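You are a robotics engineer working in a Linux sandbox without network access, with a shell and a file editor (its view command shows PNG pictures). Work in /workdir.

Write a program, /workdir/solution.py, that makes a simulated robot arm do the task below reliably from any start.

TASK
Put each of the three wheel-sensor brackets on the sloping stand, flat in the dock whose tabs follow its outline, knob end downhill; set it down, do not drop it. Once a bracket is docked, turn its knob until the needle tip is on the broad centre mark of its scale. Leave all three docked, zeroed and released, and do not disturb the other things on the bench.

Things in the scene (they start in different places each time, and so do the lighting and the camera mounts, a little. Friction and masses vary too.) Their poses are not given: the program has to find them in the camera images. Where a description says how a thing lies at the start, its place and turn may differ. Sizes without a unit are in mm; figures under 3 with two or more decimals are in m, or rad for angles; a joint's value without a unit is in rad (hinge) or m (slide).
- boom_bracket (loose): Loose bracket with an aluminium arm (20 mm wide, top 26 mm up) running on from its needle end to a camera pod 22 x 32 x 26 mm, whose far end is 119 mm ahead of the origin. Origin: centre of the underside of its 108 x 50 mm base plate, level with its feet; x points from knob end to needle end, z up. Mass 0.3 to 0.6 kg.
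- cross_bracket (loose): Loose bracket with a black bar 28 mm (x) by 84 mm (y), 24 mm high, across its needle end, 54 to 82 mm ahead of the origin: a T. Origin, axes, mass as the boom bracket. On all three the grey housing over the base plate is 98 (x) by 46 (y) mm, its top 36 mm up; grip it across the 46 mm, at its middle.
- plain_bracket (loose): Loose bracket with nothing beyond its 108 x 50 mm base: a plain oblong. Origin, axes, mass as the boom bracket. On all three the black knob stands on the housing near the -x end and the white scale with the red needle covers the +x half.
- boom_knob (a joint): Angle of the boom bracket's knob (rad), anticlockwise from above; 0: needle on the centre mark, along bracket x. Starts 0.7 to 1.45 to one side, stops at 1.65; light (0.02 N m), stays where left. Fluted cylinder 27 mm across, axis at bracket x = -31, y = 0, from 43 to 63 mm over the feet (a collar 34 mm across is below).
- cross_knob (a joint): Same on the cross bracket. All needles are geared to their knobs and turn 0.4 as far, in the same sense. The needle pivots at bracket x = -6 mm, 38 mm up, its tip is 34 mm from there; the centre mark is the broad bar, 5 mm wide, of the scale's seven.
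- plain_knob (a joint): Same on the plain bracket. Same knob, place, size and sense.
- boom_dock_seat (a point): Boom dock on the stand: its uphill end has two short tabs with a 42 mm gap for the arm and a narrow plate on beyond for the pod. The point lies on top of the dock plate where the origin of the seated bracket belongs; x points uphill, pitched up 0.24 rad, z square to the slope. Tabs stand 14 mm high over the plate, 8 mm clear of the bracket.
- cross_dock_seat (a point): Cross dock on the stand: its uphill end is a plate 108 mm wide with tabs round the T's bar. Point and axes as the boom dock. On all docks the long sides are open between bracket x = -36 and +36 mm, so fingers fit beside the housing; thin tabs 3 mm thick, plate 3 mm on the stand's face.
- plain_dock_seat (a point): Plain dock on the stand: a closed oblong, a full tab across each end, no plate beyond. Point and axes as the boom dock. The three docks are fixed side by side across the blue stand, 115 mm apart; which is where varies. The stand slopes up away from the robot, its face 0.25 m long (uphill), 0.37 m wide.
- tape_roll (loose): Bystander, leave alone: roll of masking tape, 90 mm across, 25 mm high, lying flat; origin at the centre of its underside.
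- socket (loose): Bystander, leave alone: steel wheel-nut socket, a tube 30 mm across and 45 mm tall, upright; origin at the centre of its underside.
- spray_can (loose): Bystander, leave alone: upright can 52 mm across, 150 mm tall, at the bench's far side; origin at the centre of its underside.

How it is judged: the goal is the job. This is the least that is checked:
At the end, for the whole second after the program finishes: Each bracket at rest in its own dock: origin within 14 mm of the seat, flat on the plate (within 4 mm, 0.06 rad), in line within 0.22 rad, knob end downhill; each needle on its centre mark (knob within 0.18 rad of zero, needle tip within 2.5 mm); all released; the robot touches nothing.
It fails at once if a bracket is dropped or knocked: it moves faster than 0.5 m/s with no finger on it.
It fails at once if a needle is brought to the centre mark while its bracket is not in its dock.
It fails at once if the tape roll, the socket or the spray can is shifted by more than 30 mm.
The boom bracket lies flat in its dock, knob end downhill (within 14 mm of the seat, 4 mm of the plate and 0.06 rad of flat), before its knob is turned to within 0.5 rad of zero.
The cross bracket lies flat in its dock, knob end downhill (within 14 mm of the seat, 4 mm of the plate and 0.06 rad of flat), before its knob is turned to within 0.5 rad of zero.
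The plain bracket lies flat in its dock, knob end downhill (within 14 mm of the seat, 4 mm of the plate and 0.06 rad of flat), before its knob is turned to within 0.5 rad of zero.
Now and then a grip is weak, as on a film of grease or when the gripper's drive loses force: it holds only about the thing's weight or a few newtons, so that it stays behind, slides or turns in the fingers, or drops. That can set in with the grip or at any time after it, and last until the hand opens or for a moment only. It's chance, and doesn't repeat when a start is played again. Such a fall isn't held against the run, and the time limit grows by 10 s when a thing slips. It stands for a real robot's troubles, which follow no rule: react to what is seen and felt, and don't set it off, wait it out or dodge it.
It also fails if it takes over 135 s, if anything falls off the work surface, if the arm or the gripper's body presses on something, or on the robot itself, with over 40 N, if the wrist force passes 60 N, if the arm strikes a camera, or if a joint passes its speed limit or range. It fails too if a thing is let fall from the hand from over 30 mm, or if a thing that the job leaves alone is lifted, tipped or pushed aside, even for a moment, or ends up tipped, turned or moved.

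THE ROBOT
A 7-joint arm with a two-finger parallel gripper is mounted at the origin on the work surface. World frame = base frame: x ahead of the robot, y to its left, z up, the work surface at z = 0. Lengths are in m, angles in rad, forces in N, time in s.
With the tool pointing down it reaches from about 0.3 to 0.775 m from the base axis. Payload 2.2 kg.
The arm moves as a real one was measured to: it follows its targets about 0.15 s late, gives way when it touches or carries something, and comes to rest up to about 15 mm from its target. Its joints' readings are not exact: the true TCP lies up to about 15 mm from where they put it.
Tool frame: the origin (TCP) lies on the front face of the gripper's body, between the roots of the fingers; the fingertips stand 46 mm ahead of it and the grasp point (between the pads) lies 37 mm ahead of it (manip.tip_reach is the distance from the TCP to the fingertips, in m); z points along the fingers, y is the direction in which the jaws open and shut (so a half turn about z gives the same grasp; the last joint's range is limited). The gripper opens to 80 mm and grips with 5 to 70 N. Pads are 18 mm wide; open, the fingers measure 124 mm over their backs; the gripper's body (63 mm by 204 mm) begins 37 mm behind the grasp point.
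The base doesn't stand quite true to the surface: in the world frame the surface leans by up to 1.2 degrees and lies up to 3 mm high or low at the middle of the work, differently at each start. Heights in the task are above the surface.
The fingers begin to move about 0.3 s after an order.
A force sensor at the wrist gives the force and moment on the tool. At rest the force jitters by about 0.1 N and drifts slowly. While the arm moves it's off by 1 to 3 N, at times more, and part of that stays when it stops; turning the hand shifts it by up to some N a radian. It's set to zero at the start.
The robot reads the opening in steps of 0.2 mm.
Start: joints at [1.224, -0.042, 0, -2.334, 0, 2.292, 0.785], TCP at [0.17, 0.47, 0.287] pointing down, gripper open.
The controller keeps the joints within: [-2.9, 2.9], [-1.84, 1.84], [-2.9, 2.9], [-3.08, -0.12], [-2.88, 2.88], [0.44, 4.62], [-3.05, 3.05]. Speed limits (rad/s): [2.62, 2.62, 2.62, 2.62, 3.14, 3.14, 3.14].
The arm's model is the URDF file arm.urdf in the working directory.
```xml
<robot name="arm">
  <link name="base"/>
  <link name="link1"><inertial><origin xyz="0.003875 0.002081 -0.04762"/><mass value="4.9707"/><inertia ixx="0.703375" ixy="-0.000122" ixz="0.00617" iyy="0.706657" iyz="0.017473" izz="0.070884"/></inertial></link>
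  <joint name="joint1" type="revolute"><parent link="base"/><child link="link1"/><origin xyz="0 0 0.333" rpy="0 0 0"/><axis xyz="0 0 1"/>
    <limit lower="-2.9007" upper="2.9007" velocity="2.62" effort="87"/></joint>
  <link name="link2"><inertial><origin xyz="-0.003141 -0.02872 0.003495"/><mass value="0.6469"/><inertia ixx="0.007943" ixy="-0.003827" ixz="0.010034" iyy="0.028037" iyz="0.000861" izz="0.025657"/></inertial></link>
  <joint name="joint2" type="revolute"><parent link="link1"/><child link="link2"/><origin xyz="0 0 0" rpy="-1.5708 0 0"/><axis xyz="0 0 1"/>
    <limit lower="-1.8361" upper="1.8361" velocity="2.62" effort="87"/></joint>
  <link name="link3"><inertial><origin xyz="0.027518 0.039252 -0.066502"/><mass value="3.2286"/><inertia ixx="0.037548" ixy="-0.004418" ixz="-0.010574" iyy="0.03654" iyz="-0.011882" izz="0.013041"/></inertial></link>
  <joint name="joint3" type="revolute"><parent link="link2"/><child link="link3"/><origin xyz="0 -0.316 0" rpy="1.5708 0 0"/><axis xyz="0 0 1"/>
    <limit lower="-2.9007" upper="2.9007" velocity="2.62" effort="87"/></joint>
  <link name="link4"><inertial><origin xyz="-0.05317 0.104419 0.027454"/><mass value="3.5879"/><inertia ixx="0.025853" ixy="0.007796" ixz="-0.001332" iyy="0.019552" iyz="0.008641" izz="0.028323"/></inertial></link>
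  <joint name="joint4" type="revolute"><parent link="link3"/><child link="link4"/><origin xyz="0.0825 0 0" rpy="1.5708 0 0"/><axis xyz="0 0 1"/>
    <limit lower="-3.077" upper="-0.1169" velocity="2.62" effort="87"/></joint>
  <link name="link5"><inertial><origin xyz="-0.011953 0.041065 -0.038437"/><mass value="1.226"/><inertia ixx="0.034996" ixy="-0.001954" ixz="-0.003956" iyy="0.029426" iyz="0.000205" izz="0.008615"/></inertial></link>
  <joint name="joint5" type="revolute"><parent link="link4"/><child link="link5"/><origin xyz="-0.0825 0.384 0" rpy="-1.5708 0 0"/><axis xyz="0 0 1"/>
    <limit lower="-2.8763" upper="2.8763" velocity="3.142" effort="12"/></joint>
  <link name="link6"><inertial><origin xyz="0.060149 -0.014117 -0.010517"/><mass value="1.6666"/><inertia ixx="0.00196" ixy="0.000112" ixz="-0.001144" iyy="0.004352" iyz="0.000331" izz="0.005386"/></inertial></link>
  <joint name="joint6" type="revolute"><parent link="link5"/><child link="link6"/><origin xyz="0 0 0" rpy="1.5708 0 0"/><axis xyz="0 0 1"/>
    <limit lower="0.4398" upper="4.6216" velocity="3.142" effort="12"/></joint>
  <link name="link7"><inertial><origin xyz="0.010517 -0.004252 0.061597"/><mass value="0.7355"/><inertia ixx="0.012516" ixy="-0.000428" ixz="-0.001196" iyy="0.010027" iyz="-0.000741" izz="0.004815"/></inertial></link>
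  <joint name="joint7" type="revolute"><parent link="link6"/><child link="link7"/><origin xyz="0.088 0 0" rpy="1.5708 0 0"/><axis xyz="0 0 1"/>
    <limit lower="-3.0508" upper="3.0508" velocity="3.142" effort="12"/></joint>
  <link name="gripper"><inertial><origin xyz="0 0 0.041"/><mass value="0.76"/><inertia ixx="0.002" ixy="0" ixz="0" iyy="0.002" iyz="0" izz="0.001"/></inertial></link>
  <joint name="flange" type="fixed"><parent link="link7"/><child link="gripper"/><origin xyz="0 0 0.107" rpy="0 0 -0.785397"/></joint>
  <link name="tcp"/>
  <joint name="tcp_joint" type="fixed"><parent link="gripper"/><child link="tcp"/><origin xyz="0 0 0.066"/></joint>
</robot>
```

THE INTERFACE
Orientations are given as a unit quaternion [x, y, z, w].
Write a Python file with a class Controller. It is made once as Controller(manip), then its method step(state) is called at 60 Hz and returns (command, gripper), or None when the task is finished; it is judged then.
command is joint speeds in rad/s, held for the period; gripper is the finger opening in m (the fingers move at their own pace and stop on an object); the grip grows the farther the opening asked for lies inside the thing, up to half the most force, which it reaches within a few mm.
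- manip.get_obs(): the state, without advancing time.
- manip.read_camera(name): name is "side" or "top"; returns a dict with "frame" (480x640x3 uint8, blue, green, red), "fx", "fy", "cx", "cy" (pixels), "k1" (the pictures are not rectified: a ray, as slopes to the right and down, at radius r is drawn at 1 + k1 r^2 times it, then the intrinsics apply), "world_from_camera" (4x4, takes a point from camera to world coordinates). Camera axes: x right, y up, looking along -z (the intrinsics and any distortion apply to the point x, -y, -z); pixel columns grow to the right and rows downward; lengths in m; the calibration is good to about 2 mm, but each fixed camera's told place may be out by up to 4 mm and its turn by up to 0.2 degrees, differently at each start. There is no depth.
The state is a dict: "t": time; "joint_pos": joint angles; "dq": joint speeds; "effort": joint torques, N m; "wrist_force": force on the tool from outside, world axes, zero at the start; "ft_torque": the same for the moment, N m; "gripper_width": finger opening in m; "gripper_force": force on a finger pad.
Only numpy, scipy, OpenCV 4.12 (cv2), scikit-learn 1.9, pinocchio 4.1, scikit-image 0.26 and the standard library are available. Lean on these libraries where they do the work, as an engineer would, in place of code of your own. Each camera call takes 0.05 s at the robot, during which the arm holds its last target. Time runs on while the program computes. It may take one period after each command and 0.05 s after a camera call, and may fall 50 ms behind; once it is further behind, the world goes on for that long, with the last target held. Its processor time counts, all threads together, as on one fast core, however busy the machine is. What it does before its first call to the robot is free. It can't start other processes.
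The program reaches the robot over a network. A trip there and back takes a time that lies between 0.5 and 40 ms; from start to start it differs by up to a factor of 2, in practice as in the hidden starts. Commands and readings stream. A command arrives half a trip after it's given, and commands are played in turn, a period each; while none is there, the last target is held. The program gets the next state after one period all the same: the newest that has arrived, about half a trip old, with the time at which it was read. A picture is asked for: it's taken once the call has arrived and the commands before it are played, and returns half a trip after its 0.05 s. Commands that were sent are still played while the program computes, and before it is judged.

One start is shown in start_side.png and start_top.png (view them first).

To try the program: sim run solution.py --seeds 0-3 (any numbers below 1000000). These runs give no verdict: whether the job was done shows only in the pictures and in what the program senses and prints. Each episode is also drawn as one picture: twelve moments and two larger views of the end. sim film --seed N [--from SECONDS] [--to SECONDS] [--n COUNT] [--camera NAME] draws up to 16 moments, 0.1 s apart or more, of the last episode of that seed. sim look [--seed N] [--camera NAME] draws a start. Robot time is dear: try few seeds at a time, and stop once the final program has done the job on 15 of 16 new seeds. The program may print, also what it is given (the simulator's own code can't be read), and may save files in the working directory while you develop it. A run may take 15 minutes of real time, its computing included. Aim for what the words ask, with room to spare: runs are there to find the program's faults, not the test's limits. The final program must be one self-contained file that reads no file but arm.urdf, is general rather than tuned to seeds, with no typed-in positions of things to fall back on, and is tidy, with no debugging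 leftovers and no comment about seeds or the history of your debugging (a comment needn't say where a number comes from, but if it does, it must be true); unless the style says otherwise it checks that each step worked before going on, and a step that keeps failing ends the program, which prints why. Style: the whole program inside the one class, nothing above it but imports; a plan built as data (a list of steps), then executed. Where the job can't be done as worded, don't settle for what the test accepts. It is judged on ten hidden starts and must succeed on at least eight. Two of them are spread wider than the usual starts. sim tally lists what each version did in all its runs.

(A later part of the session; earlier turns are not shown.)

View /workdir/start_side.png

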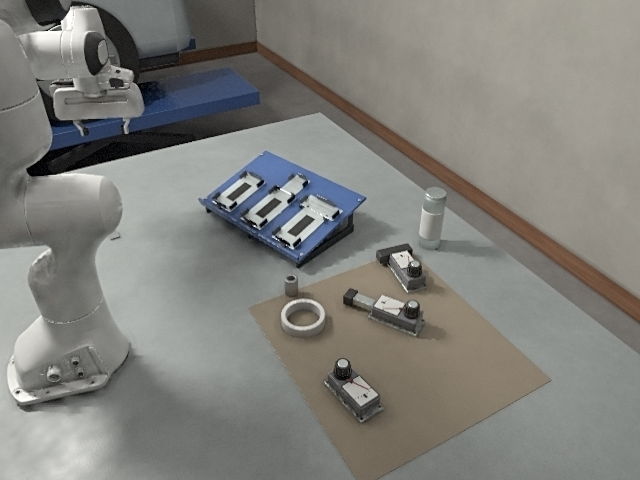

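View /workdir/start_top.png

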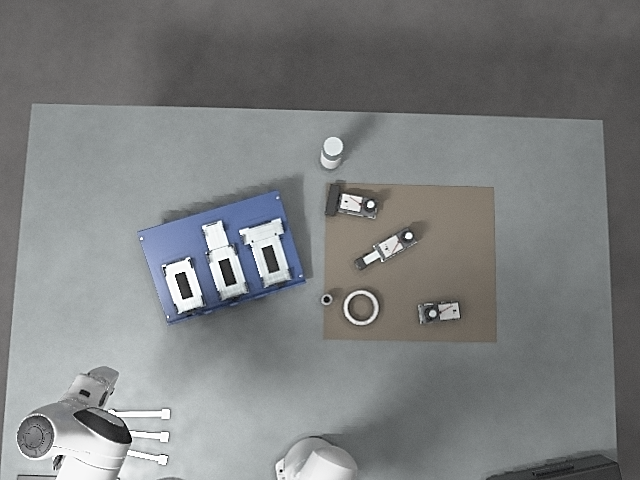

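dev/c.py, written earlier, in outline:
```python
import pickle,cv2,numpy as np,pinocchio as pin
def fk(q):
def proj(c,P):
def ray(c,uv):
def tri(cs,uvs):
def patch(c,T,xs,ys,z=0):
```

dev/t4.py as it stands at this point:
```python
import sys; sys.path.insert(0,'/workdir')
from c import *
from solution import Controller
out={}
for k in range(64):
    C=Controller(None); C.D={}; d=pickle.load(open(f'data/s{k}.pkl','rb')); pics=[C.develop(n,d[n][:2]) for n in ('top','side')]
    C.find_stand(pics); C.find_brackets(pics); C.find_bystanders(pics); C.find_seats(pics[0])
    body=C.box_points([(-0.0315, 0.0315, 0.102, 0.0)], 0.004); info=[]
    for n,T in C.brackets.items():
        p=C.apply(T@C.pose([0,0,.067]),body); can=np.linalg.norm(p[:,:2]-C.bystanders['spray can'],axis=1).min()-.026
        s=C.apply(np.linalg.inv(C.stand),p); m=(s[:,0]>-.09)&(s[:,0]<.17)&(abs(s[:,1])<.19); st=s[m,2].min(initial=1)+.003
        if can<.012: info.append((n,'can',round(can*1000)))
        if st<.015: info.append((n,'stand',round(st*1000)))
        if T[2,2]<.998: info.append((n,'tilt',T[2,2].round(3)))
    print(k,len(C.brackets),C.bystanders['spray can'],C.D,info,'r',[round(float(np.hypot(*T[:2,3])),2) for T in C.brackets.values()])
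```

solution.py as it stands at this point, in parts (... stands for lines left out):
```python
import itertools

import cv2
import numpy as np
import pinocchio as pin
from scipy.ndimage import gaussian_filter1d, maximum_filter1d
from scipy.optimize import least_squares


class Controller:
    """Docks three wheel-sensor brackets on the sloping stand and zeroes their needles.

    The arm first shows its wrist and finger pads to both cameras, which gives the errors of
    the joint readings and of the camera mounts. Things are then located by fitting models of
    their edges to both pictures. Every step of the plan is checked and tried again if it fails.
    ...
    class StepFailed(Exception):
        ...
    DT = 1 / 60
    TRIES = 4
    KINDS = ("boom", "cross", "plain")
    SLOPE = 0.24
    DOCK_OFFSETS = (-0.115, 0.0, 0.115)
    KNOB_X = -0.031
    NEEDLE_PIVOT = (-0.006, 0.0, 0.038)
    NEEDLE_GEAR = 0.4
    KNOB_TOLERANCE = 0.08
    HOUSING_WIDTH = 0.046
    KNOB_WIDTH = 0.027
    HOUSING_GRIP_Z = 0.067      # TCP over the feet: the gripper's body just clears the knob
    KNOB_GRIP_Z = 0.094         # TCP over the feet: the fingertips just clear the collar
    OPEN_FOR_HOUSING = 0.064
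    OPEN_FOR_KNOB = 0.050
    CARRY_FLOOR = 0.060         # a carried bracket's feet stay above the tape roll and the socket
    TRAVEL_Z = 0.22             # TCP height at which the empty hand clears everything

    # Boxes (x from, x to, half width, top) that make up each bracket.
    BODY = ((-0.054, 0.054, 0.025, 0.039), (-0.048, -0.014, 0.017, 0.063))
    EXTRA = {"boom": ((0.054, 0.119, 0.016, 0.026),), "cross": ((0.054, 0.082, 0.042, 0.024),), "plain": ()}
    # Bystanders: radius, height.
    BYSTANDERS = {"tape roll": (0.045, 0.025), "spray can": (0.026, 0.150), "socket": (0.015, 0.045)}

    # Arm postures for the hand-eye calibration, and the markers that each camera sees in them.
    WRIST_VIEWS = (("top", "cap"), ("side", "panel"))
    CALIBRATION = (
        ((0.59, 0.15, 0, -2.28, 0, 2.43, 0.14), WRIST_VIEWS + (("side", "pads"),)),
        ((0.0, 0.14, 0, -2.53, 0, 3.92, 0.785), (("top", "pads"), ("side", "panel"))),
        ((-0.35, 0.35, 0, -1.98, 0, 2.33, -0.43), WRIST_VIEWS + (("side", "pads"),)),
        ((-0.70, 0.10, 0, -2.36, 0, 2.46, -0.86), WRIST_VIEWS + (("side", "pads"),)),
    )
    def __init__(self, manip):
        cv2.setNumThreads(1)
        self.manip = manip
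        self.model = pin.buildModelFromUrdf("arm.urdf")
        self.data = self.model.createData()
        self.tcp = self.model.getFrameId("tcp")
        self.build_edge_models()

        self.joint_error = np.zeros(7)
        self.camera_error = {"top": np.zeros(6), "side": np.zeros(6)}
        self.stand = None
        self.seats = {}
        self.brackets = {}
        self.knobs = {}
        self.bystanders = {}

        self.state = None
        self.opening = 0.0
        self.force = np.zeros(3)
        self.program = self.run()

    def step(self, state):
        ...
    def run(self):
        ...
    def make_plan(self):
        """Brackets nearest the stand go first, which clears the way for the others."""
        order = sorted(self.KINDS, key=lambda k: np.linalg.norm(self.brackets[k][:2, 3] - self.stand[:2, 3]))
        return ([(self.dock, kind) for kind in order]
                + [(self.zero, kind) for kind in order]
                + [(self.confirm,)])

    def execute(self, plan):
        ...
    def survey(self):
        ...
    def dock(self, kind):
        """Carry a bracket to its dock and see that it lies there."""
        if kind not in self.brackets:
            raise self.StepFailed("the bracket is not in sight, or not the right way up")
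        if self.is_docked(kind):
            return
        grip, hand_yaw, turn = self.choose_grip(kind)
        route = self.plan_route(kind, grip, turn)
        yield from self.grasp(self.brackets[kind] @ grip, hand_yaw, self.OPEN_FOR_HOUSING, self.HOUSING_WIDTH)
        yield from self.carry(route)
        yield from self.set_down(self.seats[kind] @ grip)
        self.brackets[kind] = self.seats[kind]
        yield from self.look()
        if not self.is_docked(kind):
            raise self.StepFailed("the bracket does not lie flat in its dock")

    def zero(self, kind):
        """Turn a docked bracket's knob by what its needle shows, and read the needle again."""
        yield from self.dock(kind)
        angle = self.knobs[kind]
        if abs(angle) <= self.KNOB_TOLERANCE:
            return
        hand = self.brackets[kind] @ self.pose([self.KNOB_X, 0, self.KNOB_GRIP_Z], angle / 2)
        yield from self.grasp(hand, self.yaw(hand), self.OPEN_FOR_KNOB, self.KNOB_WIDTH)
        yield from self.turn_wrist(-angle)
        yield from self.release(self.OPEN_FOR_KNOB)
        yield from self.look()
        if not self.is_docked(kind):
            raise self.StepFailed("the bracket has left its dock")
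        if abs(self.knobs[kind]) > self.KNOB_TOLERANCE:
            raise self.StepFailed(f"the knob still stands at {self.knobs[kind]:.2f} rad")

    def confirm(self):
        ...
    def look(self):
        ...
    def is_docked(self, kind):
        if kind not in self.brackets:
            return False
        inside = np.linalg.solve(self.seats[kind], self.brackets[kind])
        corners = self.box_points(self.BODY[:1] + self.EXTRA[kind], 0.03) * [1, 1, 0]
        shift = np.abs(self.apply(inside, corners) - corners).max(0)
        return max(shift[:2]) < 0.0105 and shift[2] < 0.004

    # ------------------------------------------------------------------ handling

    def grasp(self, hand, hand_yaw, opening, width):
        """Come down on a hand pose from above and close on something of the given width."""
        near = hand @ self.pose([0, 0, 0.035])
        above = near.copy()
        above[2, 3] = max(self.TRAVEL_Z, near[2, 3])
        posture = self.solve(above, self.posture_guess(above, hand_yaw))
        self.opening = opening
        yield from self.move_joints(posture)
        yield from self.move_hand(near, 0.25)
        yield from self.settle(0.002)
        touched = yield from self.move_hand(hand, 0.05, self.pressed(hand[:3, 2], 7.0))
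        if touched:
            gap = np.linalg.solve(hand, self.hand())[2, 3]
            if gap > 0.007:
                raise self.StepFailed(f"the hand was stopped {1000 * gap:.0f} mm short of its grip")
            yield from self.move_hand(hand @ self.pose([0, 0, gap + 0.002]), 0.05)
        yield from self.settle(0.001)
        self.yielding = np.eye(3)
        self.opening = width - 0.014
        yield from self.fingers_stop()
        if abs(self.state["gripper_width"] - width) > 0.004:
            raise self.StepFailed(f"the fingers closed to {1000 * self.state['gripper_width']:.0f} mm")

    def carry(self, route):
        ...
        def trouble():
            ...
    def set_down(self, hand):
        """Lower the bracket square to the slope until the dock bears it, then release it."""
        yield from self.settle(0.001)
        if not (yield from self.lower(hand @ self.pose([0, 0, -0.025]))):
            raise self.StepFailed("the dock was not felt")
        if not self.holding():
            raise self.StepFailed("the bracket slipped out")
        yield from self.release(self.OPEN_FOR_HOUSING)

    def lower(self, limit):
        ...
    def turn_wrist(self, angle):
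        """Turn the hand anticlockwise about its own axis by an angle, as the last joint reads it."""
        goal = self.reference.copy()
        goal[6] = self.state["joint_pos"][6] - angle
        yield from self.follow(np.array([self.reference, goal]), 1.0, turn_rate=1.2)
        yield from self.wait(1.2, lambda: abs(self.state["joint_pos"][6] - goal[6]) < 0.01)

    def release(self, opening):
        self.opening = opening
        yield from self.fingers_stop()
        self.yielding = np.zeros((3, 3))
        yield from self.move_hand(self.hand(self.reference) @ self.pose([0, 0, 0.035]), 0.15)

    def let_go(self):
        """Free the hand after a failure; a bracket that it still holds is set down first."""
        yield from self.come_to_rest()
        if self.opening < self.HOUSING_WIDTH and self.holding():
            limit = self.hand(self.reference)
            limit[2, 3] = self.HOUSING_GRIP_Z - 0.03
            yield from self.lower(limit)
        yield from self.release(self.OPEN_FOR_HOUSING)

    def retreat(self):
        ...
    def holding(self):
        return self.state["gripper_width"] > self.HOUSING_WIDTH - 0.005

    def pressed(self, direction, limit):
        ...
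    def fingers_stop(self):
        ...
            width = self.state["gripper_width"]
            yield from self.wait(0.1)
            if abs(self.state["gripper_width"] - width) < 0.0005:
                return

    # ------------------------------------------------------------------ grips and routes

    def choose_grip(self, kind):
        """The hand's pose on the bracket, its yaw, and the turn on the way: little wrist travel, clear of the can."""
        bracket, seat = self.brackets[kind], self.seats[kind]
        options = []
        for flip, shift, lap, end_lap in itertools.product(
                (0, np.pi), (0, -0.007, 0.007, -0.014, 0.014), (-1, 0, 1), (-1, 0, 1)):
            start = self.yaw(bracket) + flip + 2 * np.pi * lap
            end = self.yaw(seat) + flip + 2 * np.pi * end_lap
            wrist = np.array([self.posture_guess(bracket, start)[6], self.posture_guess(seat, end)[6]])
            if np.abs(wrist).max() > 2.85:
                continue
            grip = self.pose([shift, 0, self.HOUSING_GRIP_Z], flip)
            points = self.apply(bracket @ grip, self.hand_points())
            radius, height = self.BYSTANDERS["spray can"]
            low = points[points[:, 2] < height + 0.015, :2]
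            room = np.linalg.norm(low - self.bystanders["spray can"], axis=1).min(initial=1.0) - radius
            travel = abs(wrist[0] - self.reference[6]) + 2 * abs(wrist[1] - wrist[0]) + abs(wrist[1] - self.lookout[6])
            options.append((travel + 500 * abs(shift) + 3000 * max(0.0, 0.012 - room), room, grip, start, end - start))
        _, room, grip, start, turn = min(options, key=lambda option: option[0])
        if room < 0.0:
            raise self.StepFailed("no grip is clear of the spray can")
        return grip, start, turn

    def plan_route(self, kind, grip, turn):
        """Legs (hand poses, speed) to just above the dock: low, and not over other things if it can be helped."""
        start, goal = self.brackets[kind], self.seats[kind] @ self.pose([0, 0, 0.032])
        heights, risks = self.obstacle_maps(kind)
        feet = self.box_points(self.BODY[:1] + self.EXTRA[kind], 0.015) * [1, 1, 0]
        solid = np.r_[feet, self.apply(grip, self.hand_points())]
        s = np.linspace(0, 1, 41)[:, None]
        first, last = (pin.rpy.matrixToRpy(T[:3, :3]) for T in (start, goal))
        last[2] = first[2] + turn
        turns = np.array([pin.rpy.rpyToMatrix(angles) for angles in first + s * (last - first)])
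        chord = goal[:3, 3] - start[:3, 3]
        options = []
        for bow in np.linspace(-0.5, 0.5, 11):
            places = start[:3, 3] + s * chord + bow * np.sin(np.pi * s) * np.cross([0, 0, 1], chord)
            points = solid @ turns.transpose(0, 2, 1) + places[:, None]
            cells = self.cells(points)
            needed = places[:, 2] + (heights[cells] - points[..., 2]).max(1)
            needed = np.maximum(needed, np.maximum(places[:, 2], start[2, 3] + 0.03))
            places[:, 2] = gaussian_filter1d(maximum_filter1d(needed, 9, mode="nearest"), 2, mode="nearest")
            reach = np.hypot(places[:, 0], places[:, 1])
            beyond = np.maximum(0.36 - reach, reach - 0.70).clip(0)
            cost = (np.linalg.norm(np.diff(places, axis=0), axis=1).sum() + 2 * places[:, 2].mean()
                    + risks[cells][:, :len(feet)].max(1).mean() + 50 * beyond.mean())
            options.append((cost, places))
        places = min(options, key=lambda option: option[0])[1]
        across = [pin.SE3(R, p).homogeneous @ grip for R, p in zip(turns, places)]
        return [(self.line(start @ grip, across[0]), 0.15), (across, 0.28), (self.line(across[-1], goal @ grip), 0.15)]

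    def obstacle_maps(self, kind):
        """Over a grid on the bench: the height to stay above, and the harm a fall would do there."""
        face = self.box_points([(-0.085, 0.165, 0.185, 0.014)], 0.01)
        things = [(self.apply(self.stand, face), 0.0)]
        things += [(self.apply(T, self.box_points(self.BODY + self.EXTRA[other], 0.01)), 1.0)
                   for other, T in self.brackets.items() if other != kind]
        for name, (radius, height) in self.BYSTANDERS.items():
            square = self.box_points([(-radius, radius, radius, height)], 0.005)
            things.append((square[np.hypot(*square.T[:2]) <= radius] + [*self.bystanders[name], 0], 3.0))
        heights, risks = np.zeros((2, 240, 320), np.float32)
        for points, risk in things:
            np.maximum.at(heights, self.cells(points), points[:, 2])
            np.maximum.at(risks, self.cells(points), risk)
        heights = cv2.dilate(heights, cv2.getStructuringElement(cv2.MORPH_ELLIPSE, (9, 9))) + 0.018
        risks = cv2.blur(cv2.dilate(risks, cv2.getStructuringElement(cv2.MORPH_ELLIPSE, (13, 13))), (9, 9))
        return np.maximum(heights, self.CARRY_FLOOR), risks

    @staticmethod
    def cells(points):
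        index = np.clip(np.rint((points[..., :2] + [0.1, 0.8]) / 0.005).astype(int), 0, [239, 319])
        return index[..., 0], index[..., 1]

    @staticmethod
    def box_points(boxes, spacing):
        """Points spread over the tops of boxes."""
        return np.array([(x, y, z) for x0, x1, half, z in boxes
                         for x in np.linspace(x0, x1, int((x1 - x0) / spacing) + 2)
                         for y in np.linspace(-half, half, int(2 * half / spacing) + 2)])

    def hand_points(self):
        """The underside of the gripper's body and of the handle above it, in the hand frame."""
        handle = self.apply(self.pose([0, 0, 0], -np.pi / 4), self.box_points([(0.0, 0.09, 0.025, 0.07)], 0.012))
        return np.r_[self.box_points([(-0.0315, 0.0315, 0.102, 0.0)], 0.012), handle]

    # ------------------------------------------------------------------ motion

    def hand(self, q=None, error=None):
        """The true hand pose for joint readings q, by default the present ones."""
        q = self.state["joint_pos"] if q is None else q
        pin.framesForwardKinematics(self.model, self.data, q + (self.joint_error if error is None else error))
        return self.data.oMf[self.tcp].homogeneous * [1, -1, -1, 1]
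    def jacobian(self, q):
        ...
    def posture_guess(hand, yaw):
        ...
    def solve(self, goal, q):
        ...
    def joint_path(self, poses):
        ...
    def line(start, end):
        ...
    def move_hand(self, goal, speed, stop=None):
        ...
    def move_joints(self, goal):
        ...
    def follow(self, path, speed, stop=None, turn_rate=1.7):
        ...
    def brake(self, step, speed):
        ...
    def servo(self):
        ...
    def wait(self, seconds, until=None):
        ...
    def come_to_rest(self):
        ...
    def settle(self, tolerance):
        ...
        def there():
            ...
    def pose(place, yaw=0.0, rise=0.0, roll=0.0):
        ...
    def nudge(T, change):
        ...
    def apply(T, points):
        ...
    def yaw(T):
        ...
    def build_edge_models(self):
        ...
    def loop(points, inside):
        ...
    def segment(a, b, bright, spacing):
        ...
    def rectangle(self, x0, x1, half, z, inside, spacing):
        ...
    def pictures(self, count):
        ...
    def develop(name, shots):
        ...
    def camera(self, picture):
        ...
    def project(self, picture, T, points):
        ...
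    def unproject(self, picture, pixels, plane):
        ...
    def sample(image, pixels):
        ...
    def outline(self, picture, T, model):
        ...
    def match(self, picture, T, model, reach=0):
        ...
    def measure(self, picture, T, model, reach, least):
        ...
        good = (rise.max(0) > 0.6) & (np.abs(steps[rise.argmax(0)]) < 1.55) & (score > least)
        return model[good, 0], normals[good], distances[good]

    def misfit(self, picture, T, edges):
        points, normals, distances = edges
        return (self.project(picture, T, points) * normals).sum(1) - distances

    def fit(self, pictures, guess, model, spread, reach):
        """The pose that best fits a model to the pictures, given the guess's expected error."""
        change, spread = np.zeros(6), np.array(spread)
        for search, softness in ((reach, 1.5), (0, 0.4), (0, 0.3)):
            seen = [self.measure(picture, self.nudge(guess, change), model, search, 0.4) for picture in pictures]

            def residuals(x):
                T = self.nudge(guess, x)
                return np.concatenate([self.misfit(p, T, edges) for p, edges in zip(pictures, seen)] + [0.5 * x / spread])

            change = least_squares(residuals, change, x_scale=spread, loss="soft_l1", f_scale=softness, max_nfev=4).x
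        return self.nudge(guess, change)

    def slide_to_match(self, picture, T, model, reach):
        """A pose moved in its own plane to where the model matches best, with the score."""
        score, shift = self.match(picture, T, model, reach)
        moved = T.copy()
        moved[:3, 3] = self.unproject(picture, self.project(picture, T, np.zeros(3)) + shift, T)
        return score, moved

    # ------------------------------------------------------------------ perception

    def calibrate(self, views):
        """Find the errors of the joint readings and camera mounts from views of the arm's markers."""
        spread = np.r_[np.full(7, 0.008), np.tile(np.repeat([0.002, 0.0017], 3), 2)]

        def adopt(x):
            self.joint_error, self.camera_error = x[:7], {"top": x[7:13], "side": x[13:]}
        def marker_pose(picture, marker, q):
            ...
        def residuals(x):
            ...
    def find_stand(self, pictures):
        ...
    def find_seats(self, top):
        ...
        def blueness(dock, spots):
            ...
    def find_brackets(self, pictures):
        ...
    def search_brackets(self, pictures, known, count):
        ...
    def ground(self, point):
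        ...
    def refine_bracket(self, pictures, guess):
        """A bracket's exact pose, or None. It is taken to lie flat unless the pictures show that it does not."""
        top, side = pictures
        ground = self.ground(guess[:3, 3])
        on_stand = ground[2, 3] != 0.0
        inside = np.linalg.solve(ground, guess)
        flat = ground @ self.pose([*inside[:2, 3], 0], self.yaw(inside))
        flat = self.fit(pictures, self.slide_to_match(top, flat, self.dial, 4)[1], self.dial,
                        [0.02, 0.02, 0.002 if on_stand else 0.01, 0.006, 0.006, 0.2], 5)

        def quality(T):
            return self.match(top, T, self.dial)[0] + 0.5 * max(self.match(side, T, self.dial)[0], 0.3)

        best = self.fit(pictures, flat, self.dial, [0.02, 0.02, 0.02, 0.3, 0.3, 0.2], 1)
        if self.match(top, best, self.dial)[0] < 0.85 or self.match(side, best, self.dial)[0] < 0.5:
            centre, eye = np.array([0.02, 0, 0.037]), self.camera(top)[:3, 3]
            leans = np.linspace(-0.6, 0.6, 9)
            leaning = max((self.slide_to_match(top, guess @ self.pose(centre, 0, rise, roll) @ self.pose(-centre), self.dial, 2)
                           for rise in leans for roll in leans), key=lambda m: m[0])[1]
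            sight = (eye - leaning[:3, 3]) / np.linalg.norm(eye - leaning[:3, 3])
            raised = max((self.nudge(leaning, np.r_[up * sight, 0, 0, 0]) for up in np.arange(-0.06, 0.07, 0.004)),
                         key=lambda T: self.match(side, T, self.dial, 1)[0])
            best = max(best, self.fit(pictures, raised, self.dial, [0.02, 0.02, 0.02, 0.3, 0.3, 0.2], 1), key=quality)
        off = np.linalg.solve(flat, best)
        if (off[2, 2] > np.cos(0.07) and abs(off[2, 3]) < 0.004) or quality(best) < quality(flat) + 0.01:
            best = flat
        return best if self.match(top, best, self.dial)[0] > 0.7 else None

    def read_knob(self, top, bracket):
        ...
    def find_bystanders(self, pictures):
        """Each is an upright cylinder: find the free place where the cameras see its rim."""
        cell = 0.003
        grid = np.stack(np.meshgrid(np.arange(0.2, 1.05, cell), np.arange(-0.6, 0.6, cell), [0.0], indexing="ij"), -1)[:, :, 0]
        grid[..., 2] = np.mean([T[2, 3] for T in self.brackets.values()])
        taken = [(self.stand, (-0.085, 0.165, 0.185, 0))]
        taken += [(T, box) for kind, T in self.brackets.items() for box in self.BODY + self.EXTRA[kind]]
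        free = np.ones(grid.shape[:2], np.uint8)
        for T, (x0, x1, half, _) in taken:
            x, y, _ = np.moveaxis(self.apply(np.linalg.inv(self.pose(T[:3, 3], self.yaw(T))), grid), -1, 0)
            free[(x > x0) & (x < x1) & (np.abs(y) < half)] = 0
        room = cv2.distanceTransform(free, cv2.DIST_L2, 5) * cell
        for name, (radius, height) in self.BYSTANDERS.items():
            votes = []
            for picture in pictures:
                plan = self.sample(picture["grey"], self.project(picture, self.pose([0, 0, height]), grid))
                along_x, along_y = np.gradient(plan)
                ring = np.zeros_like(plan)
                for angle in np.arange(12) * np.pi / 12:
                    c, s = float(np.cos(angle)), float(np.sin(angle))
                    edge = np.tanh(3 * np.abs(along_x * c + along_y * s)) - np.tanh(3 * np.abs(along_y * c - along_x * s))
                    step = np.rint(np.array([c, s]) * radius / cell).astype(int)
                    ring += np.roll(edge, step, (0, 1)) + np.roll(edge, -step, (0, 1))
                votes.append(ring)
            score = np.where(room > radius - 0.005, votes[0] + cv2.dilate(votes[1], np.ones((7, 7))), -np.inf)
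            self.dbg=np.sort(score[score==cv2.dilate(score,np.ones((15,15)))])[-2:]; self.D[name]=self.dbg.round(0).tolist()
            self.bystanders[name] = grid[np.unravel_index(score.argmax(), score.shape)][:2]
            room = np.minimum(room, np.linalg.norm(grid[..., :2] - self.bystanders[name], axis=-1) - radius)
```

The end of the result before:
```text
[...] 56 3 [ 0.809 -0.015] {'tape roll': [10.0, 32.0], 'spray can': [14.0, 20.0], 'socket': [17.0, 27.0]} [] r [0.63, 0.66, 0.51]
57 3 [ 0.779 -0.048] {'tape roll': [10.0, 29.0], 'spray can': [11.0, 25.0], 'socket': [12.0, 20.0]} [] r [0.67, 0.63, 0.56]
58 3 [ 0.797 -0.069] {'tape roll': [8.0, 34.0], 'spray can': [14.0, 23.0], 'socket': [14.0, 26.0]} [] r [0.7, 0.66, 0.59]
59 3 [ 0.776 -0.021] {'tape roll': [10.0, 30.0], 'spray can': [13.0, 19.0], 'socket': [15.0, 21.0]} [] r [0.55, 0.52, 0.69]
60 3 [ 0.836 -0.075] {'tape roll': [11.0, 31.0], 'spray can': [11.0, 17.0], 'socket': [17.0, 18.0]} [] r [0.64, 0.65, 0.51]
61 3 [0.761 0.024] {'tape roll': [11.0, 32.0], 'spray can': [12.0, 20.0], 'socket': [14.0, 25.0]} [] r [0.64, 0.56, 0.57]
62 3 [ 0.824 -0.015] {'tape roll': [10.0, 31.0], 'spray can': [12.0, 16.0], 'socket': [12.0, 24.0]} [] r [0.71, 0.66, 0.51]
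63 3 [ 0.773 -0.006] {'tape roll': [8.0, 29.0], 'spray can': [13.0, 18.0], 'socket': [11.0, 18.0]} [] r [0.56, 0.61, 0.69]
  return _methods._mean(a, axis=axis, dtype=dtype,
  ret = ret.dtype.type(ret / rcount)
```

```bash
cd /workdir; python - <<'E'
s=open('solution.py').read()
def rep(a,b):
    global s
    assert s.count(a)==1,a
    s=s.replace(a,b)
def between(a,b,new):
    global s
    i=s.index(a); j=s.index(b,i); s=s[:i]+new+s[j:]
between("    def fit(self","    def slide_to_match",'''    def fit(self, pictures, guess, model, spread, reach):
        """The pose that best fits a model to the pictures, given the guess's expected error.

        The top picture fixes the line of sight and the side picture the depth along it, so the
        side picture is free to shift across the image of that line.
        """
        change, spread = np.zeros(7), np.r_[spread, 3.0]
        sight = np.array([guess[:3, 3], 0.99 * guess[:3, 3] + 0.01 * self.camera(pictures[0])[:3, 3]])
        across = [np.diff(self.project(p, np.eye(4), sight), axis=0)[0, ::-1] * [-1, 1] for p in pictures[1:]]
        across = [np.zeros(2)] + [direction / np.linalg.norm(direction) for direction in across]
        for search, softness in ((reach, 1.5), (0, 0.4), (0, 0.3)):
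            shifted = [dict(p, cx=p["cx"] + change[6] * a[0], cy=p["cy"] + change[6] * a[1]) for p, a in zip(pictures, across)]
            seen = [self.measure(p, self.nudge(guess, change[:6]), model, search, 0.4) for p in shifted]

            def residuals(x):
                T = self.nudge(guess, x[:6])
                return np.concatenate([self.misfit(p, T, edges) + x[6] * edges[1] @ a
                                       for p, edges, a in zip(pictures, seen, across)] + [0.5 * x / spread])

            change = least_squares(residuals, change, x_scale=spread, loss="soft_l1", f_scale=softness, max_nfev=5).x
        return self.nudge(guess, change[:6])

''')
rep("0.5 * max(self.match(side, T, self.dial)[0], 0.3)","0.5 * max(self.match(side, T, self.dial, 1)[0], 0.3)")
rep("or self.match(side, best, self.dial)[0] < 0.5","or self.match(side, best, self.dial, 1)[0] < 0.5")
between("            score = np.where(room","            room = np.minimum",'''            score = np.where(room > radius - 0.005, votes[0] + cv2.dilate(votes[1], np.ones((7, 7))), -99)
            peaks = np.argwhere(score == cv2.dilate(score, np.ones((7, 7))))
            peaks = [tuple(peak) for peak in peaks[np.argsort(-score[tuple(peaks.T)])[:25]]]
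            sc=sorted([(round(float(score[peak] + 200 * height * self.flanks(pictures[1], grid[peak], radius, height))),peak) for peak in peaks])[::-1]; self.D[name]=[sc[0][0],[v for v,p in sc if np.abs(np.subtract(p,sc[0][1])).max()>10][0]]
            best = max(peaks, key=lambda peak: score[peak] + 200 * height * self.flanks(pictures[1], grid[peak], radius, height))
            self.bystanders[name] = grid[best][:2]
''')
s+='''
    def flanks(self, side, foot, radius, height):
        """How clearly (1 at best) the side picture shows both upright edges of a cylinder."""
        frame = self.pose(foot, np.arctan2(*(foot - self.camera(side)[:3, 3])[1::-1]))
        shifts = np.linspace(-0.006, 0.006, 7)[:, None, None] * [0, 1, 0]
        clarity = []
        for y in (radius, -radius):
            edge = np.linspace((0, y, 0.1 * height), (0, y, 0.9 * height), 20) + shifts
            left, right = (self.sample(side["grey"], self.project(side, frame, edge + [0, dy, 0])) for dy in (0.003, -0.003))
            clarity.append(np.tanh(2 * np.abs(left - right)).mean(1))
        return np.sqrt(clarity[0] * clarity[1]).max()
'''
between("    def choose_grip","    def plan_route",'''    def choose_grip(self, kind):
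        """The hand's pose on the housing, its yaw and its turn on the way to the dock; None if it has no room."""
        bracket, seat = self.brackets[kind], self.seats[kind]
        tight, roomy = (self.obstacle_maps(kind, margin)[0] for margin in (0.008, 0.016))
        options = []
        for flip, shift, lap, end_lap in itertools.product(
                (0, np.pi), (0, -0.006, 0.006, -0.012, 0.012), (-1, 0, 1), (-1, 0, 1)):
            start = self.yaw(bracket) + flip + 2 * np.pi * lap
            end = self.yaw(seat) + flip + 2 * np.pi * end_lap
            wrist = np.array([self.posture_guess(bracket, start)[6], self.posture_guess(seat, end)[6]])
            grip = self.pose([shift, 0, self.HOUSING_GRIP_Z], flip)
            points = self.apply(bracket @ grip, self.hand_points)
            if np.abs(wrist).max() < self.WRIST_RANGE and self.clears(points, tight):
                travel = abs(wrist[0] - self.lookout[6]) + 2 * abs(wrist[1] - wrist[0]) + abs(wrist[1] - self.lookout[6])
                options.append((travel + 1000 * abs(shift) + 10 * (not self.clears(points, roomy)), grip, start, end - start))
        return min(options, key=lambda option: option[0])[1:] if options else None

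    def choose_move_aside(self, kind):
        """A grip on the knob, its yaw, and the shortest clear shift to where the housing can be gripped."""
        bracket = self.brackets[kind]
        tight, roomy = (self.obstacle_maps(kind, margin)[0] for margin in (0.008, 0.02))
        feet = self.apply(bracket, self.feet(kind)) + [0, 0, 0.016]
        housing_grip = self.apply(bracket @ self.pose([0, 0, self.HOUSING_GRIP_Z]), self.hand_points)
        options = []
        for turn in np.arange(-36, 37) * np.pi / 12:
            yaw = self.yaw(bracket) + turn
            wrist = self.posture_guess(bracket, yaw)[6]
            if abs(wrist) > self.WRIST_RANGE or abs(np.sin(turn)) < 0.45:
                continue
            grip = self.pose([self.KNOB_X, 0, self.KNOB_GRIP_Z], turn)
            hand = self.apply(bracket @ grip, self.hand_points)
            for heading, distance in itertools.product(np.arange(16) * np.pi / 8, (0.03, 0.05, 0.07, 0.10, 0.13, 0.17)):
                shift = distance * np.array([np.cos(heading), np.sin(heading), 0])
                sweep = np.linspace(0, 1, 9)[:, None, None] * shift
                if (0.38 < np.linalg.norm(bracket[:2, 3] + shift[:2]) < 0.72 and self.clears(housing_grip + shift, roomy)
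                        and self.clears(feet + shift, roomy) and self.clears(hand + sweep, tight)
                        and self.clears(feet + sweep[1:], tight)):
                    cost = (10 * distance + 2 * (1 - abs(np.sin(turn))) + 0.05 * abs(wrist - self.lookout[6])
                            + 0.7 * (not self.clears(hand + sweep, roomy)) + 0.5 * (not self.clears(feet + sweep[2:], roomy)))
                    options.append((cost, grip, yaw, shift))
        if not options:
            raise self.StepFailed("the hand has no room at the bracket")
        return min(options, key=lambda option: option[0])[1:]

''')
rep('''        heights, risks = self.obstacle_maps(kind)
        feet = self.box_points(self.BODY[:1] + self.EXTRA[kind], 0.015) * [1, 1, 0]
        solid = np.r_[feet, self.apply(grip, self.hand_points())]
''','''        heights, risks = self.obstacle_maps(kind, 0.02)
        heights = np.maximum(heights + 0.018, self.CARRY_FLOOR)
        feet = self.feet(kind)
        solid = np.r_[feet, self.apply(grip, self.hand_points)]
''')
between("    def obstacle_maps","    @staticmethod\n    def box_points",'''    def obstacle_maps(self, kind, margin):
        """Over a grid on the bench: the height of the other things, widened by a margin, and the harm a fall would do."""
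        things = [(self.apply(self.stand, self.box_points(self.STAND, 0.005)), 0.0)]
        things += [(self.apply(T, self.box_points(self.BODY + self.EXTRA[other], 0.005)), 1.0)
                   for other, T in self.brackets.items() if other != kind]
        for name, (radius, height) in self.BYSTANDERS.items():
            square = self.box_points([(-radius, radius, radius, height + 0.006)], 0.002)
            things.append((square[np.hypot(*square.T[:2]) <= radius] + self.bystanders[name], 3.0))
        heights, risks = np.full(self.MAP_SHAPE, -1, np.float32), np.zeros(self.MAP_SHAPE, np.float32)
        for points, risk in things:
            np.maximum.at(heights, self.cells(points), points[:, 2])
            np.maximum.at(risks, self.cells(points), risk)

        def widen(image, distance):
            return cv2.dilate(image, disk(round(distance / self.MAP_CELL)))

        return widen(heights, margin), cv2.blur(widen(risks, 0.03), (11, 11))

    def clears(self, points, heights):
        return np.all(points[..., 2] > heights[self.cells(points)])

    def cells(self, points):
        index = np.clip(np.rint((points[..., :2] + [0.1, 0.8]) / self.MAP_CELL).astype(int), 0, np.subtract(self.MAP_SHAPE, 1))
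        return index[..., 0], index[..., 1]

    def feet(self, kind):
        return self.box_points(self.BODY[:1] + self.EXTRA[kind], 0.015) * [1, 1, 0]

''')
between("    def hand_points(self)","    # ------------------------------------------------------------------ motion","")
rep("        self.build_edge_models()\n",'''        self.build_edge_models()
        handle = self.apply(self.pose([0, 0, 0], -np.pi / 4), self.box_points([self.WRIST_HANDLE], 0.012))
        self.hand_points = np.r_[self.box_points(self.HAND, 0.012), handle]
''')
rep("from scipy.optimize import least_squares\n","from scipy.optimize import least_squares\nfrom skimage.morphology import disk\n")
rep("    # Bystanders: radius",'''    # The stand's face, its docks' tabs and its lip, from the middle seat.
    STAND = ((-0.085, 0.165, 0.185, -0.003), (-0.065, 0.13, 0.169, 0.014), (-0.088, -0.080, 0.185, 0.014))
    # Undersides, in the hand frame: the gripper's body, the open fingers, and the handle that juts from the wrist.
    HAND = ((-0.0315, 0.0315, 0.102, 0.0), (-0.009, 0.009, 0.044, -0.046), (-0.011, 0.011, 0.054, -0.025))
    WRIST_HANDLE = (0.0, 0.09, 0.025, 0.07)
    # Bystanders: radius''')
rep("    TRAVEL_Z =",'''    WRIST_RANGE = 2.8
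    MAP_CELL, MAP_SHAPE = 0.004, (300, 400)
    TRAVEL_Z =''')
rep("grid[best][:2]","grid[best]")
rep("np.linalg.norm(grid[..., :2] - self.bystanders[name], axis=-1)","np.linalg.norm(grid - grid[best], axis=-1)")
rep('''        corners = self.box_points(self.BODY[:1] + self.EXTRA[kind], 0.03) * [1, 1, 0]
        shift = np.abs(self.apply(inside, corners) - corners).max(0)
''','''        shift = np.abs(self.apply(inside, self.feet(kind)) - self.feet(kind)).max(0)
''')
rep('''        """Brackets nearest the stand go first, which clears the way for the others."""
        order = sorted(self.KINDS, key=lambda k: np.linalg.norm(self.brackets[k][:2, 3] - self.stand[:2, 3]))
''','''        """Brackets that are free to grip and near the stand go first, which clears the way for the others."""
        order = sorted(self.KINDS, key=lambda kind: (
            self.choose_grip(kind) is None, np.linalg.norm(self.brackets[kind][:2, 3] - self.stand[:2, 3])))
''')
rep('''        grip, hand_yaw, turn = self.choose_grip(kind)
''','''        if self.choose_grip(kind) is None:
            yield from self.move_aside(kind)
        grip, hand_yaw, turn = self.choose_grip(kind)
''')
rep('''    def zero(self, kind):''','''    def move_aside(self, kind):
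        """Where the hand does not fit across the housing, lift the bracket by its knob to a free spot.

        The hand does not turn, and moves so gently that the knob's friction keeps its setting.
        """
        grip, hand_yaw, shift = self.choose_move_aside(kind)
        hand = self.brackets[kind] @ grip
        lifted = self.nudge(hand, np.array([0, 0, 0.018, 0, 0, 0]))
        shifted = self.nudge(lifted, np.r_[shift, 0, 0, 0])
        yield from self.grasp(hand, hand_yaw, self.OPEN_FOR_KNOB, self.KNOB_WIDTH)
        yield from self.carry([(self.line(hand, lifted), 0.04), (self.line(lifted, shifted), 0.04)])
        yield from self.set_down(self.nudge(hand, np.r_[shift, 0, 0, 0]))
        self.brackets[kind] = self.nudge(self.brackets[kind], np.r_[shift, 0, 0, 0])
        yield from self.look()
        if kind not in self.brackets or self.choose_grip(kind) is None:
            raise self.StepFailed("the hand still has no room at the bracket")

    def zero(self, kind):''')
rep("        self.opening = width - 0.014\n","        self.opening = width - self.SQUEEZE\n")
rep("    OPEN_FOR_KNOB = 0.050\n","    OPEN_FOR_KNOB = 0.050\n    SQUEEZE = 0.014\n")
rep('''        return self.state["gripper_width"] > self.HOUSING_WIDTH - 0.005''','''        """Whether something keeps the fingers from closing as far as they are asked to."""
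        return self.state["gripper_width"] > self.opening + self.SQUEEZE - 0.005''')
rep("        if self.opening < self.HOUSING_WIDTH and self.holding():","        if self.holding():")
rep('''        """Lower the bracket square to the slope until the dock bears it, then release it."""''','''        """Lower the bracket along the hand's axis until its weight is borne, then release it."""''')
rep('"the dock was not felt"','"nothing was felt under the bracket"')
rep('''            raise self.StepFailed("the bracket slipped out")
        yield from self.release(self.OPEN_FOR_HOUSING)
''','''            raise self.StepFailed("the bracket slipped out")
        yield from self.release()
''')
rep("self.release(self.OPEN_FOR_KNOB)","self.release()")
rep("self.release(self.OPEN_FOR_HOUSING)","self.release()")
rep('''    def release(self, opening):
        self.opening = opening
''','''    def release(self):
        self.opening = self.OPENING
''')
rep("    OPEN_FOR_HOUSING = 0.064\n    OPEN_FOR_KNOB = 0.050\n","    OPENING = 0.064\n")
s=s.replace(", self.OPEN_FOR_KNOB,",",").replace(", self.OPEN_FOR_HOUSING,",",")
rep("def grasp(self, hand, hand_yaw, opening, width)","def grasp(self, hand, hand_yaw, width)")
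rep("        self.opening = opening\n","        self.opening = self.OPENING\n")
open('solution.py','w').write(s)
E
cat > dev/t4.py <<'E'
import sys; sys.path.insert(0,'/workdir')
from c import *
import time
from solution import Controller
ims=[]
for k in range(64):
    C=Controller(None); C.D={}; d=pickle.load(open(f'data/s{k}.pkl','rb')); pics=[C.develop(n,d[n][:2]) for n in ('top','side')]
    C.lookout=C.reference=np.array([1.224,-0.042,0,-2.334,0,2.292,0.785])
    C.find_stand(pics); C.find_brackets(pics); 
    if len(C.brackets)<3: print(k,'MISSING',list(C.brackets)); continue
    C.find_bystanders(pics); C.find_seats(pics[0]); info=[]
    for a,n in C.make_plan()[:3]:
        T=C.brackets[n]
        if T[2,2]<.998: info.append((n,'tilt',T[2,2].round(3)))
        g=C.choose_grip(n)
        if g is None:
            t0=time.time()
            try: g,y,sh=C.choose_move_aside(n); info.append((n,'ASIDE',round(float(C.yaw(g)),2),sh.round(3).tolist(),round(time.time()-t0,2)))
            except Exception as e: info.append((n,str(e)))
        elif g[0][0,3]: info.append((n,float(g[0][0,3])))
        C.brackets[n]=C.seats[n]
    print(k,C.bystanders['spray can'],list(C.D.values()),info)
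E
python dev/t4.py
```

```text
0 [ 0.803  -0.021  -0.0119] [[36, 13], [48, 37], [30, 19]] [('cross', 0.006)]
1 [ 0.812  -0.045  -0.0056] [[32, 23], [49, 36], [30, 18]] []
2 [ 0.83   -0.063  -0.0005] [[37, 15], [42, 39], [32, 28]] []
3 [ 0.8    -0.015  -0.0044] [[36, 13], [51, 36], [31, 20]] [('cross', 0.006)]
4 [ 0.851 -0.009 -0.005] [[38, 17], [46, 35], [30, 19]] []
5 [ 0.782  -0.033   0.0043] [[35, 12], [42, 37], [32, 20]] []
6 [ 0.818  -0.009   0.0068] [[34, 14], [50, 31], [25, 19]] [('boom', -0.006)]
7 [ 0.749  -0.021  -0.0017] [[35, 13], [49, 38], [36, 25]] []
8 [ 0.824   0.009  -0.0038] [[37, 23], [48, 29], [32, 21]] [('cross', 0.006)]
9 [ 0.785  -0.021  -0.0241] [[30, 25], [45, 39], [24, 23]] []
10 [ 0.821 -0.06   0.005] [[39, 11], [44, 34], [30, 20]] []
11 [ 0.794  -0.015   0.0026] [[36, 14], [46, 29], [33, 24]] [('boom', 'ASIDE', 1.57, [-0.019, -0.046, 0.0], 0.08)]
12 [ 0.659  -0.087  -0.0004] [[39, 14], [51, 32], [28, 23]] [('boom', 'ASIDE', 1.57, [0.0, 0.05, 0.0], 0.05), ('plain', 'ASIDE', -1.57, [0.019, -0.046, 0.0], 0.09)]
13 [ 0.812  -0.033  -0.0031] [[35, 16], [50, 36], [31, 24]] []
14 [ 0.761   0.024  -0.0026] [[34, 15], [47, 34], [33, 24]] []
15 [ 0.845  -0.042   0.0076] [[37, 12], [52, 33], [27, 19]] []
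16 [ 0.761  -0.048  -0.0096] [[35, 14], [56, 40], [33, 20]] []
17 [ 0.758  -0.033  -0.0055] [[37, 13], [48, 35], [25, 20]] []
18 [ 0.854  -0.036   0.0038] [[37, 15], [45, 33], [28, 25]] [('plain', 'ASIDE', -1.57, [-0.019, -0.046, 0.0], 0.13)]
19 [ 0.842   0.003  -0.0056] [[37, 15], [51, 31], [33, 27]] []
20 [ 0.809  -0.057   0.0061] [[37, 14], [51, 41], [27, 22]] []
21 [ 0.824   0.006  -0.0064] [[34, 14], [44, 27], [28, 19]] []
22 [ 0.809  -0.063   0.0006] [[34, 11], [48, 30], [28, 17]] []
23 [ 0.749  -0.048   0.0035] [[37, 13], [45, 29], [31, 18]] []
24 [ 0.797  -0.006  -0.0149] [[32, 14], [44, 36], [27, 17]] []
25 [ 0.797  -0.018  -0.0258] [[39, 15], [44, 41], [29, 23]] [('cross', 0.006)]
26 [ 0.77   -0.036   0.0061] [[35, 15], [49, 34], [32, 21]] [('plain', 'ASIDE', -1.57, [-0.0, -0.05, 0.0], 0.12)]
27 [ 0.815  -0.027   0.0011] [[37, 11], [45, 32], [32, 25]] []
28 [ 0.806  -0.009  -0.0018] [[36, 22], [49, 32], [29, 18]] []
29 [ 0.794  -0.027   0.0039] [[34, 15], [46, 36], [27, 17]] []
30 [ 0.824   0.006  -0.0098] [[36, 23], [45, 38], [29, 19]] []
31 [ 0.785 -0.057  0.001] [[34, 13], [54, 34], [32, 22]] []
32 [ 0.797  -0.042  -0.0003] [[37, 13], [52, 35], [30, 23]] [('plain', -0.012)]
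33 [ 0.809  -0.051  -0.0044] [[37, 12], [47, 33], [30, 20]] []
34 [ 0.836  -0.051  -0.0016] [[35, 15], [49, 30], [29, 18]] []
35 [ 0.818  -0.06   -0.0074] [[34, 15], [56, 38], [32, 22]] []
36 [0.818  0.021  0.0073] [[36, 13], [53, 35], [31, 25]] []
37 [ 0.8    -0.03    0.0055] [[38, 15], [51, 36], [29, 21]] []
38 [ 0.806  -0.042   0.0058] [[34, 11], [50, 29], [24, 21]] []
39 [ 0.8    -0.021  -0.0047] [[35, 12], [50, 30], [33, 25]] [('cross', 'ASIDE', 1.57, [-0.011, -0.028, 0.0], 0.09)]
40 [0.5    0.147  0.0116] [[34, 10], [28, 28], [32, 21]] []
41 [ 0.839   0.003  -0.0069] [[39, 14], [51, 32], [29, 25]] []
42 [ 0.809  -0.045   0.0053] [[36, 14], [48, 33], [27, 20]] [('plain', -0.012)]
43 [ 0.809  -0.048   0.0007] [[38, 13], [50, 34], [29, 21]] []
44 [ 0.806  -0.009  -0.0022] [[36, 12], [48, 34], [33, 19]] []
45 [ 0.752  -0.021   0.0075] [[36, 24], [43, 30], [32, 22]] []
46 [ 0.797  -0.057  -0.0068] [[32, 12], [45, 30], [22, 18]] [('cross', 'ASIDE', 1.57, [-0.03, 0.0, 0.0], 0.16)]
47 [ 0.818  -0.012  -0.0082] [[35, 12], [52, 33], [31, 19]] [('plain', -0.006)]
48 [ 0.773  -0.024   0.0061] [[34, 13], [45, 39], [32, 18]] []
49 [ 0.809 -0.03  -0.002] [[37, 21], [53, 33], [32, 25]] [('plain', 'ASIDE', 1.57, [0.027, -0.065, 0.0], 0.09)]
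50 [ 0.764 -0.072 -0.001] [[36, 25], [44, 28], [31, 22]] []
51 [ 0.842  -0.003  -0.0036] [[35, 20], [53, 36], [28, 19]] []
52 [ 0.83   -0.033   0.0051] [[34, 12], [42, 38], [32, 23]] []
53 [ 0.833  -0.006   0.0062] [[35, 16], [51, 38], [25, 20]] []
54 [ 0.788  -0.06   -0.0019] [[34, 14], [50, 35], [33, 19]] [('cross', 'ASIDE', -1.57, [-0.0, -0.03, 0.0], 0.16)]
55 [ 0.797  -0.012   0.0066] [[36, 13], [54, 34], [34, 23]] []
56 [ 0.809  -0.015   0.0054] [[37, 13], [49, 38], [36, 26]] []
57 [ 0.779  -0.048  -0.0027] [[34, 24], [55, 34], [29, 18]] []
58 [ 0.797  -0.069  -0.0064] [[38, 13], [53, 32], [35, 21]] []
59 [ 0.77   -0.018   0.0095] [[35, 24], [46, 37], [26, 22]] []
60 [ 0.833  -0.075  -0.0028] [[35, 14], [51, 34], [29, 26]] []
61 [0.761  0.024  0.0023] [[37, 22], [48, 33], [33, 18]] []
62 [ 0.824  -0.012  -0.0098] [[36, 14], [44, 32], [33, 17]] []
63 [ 0.773  -0.006   0.0137] [[34, 11], [47, 36], [26, 18]] []
```

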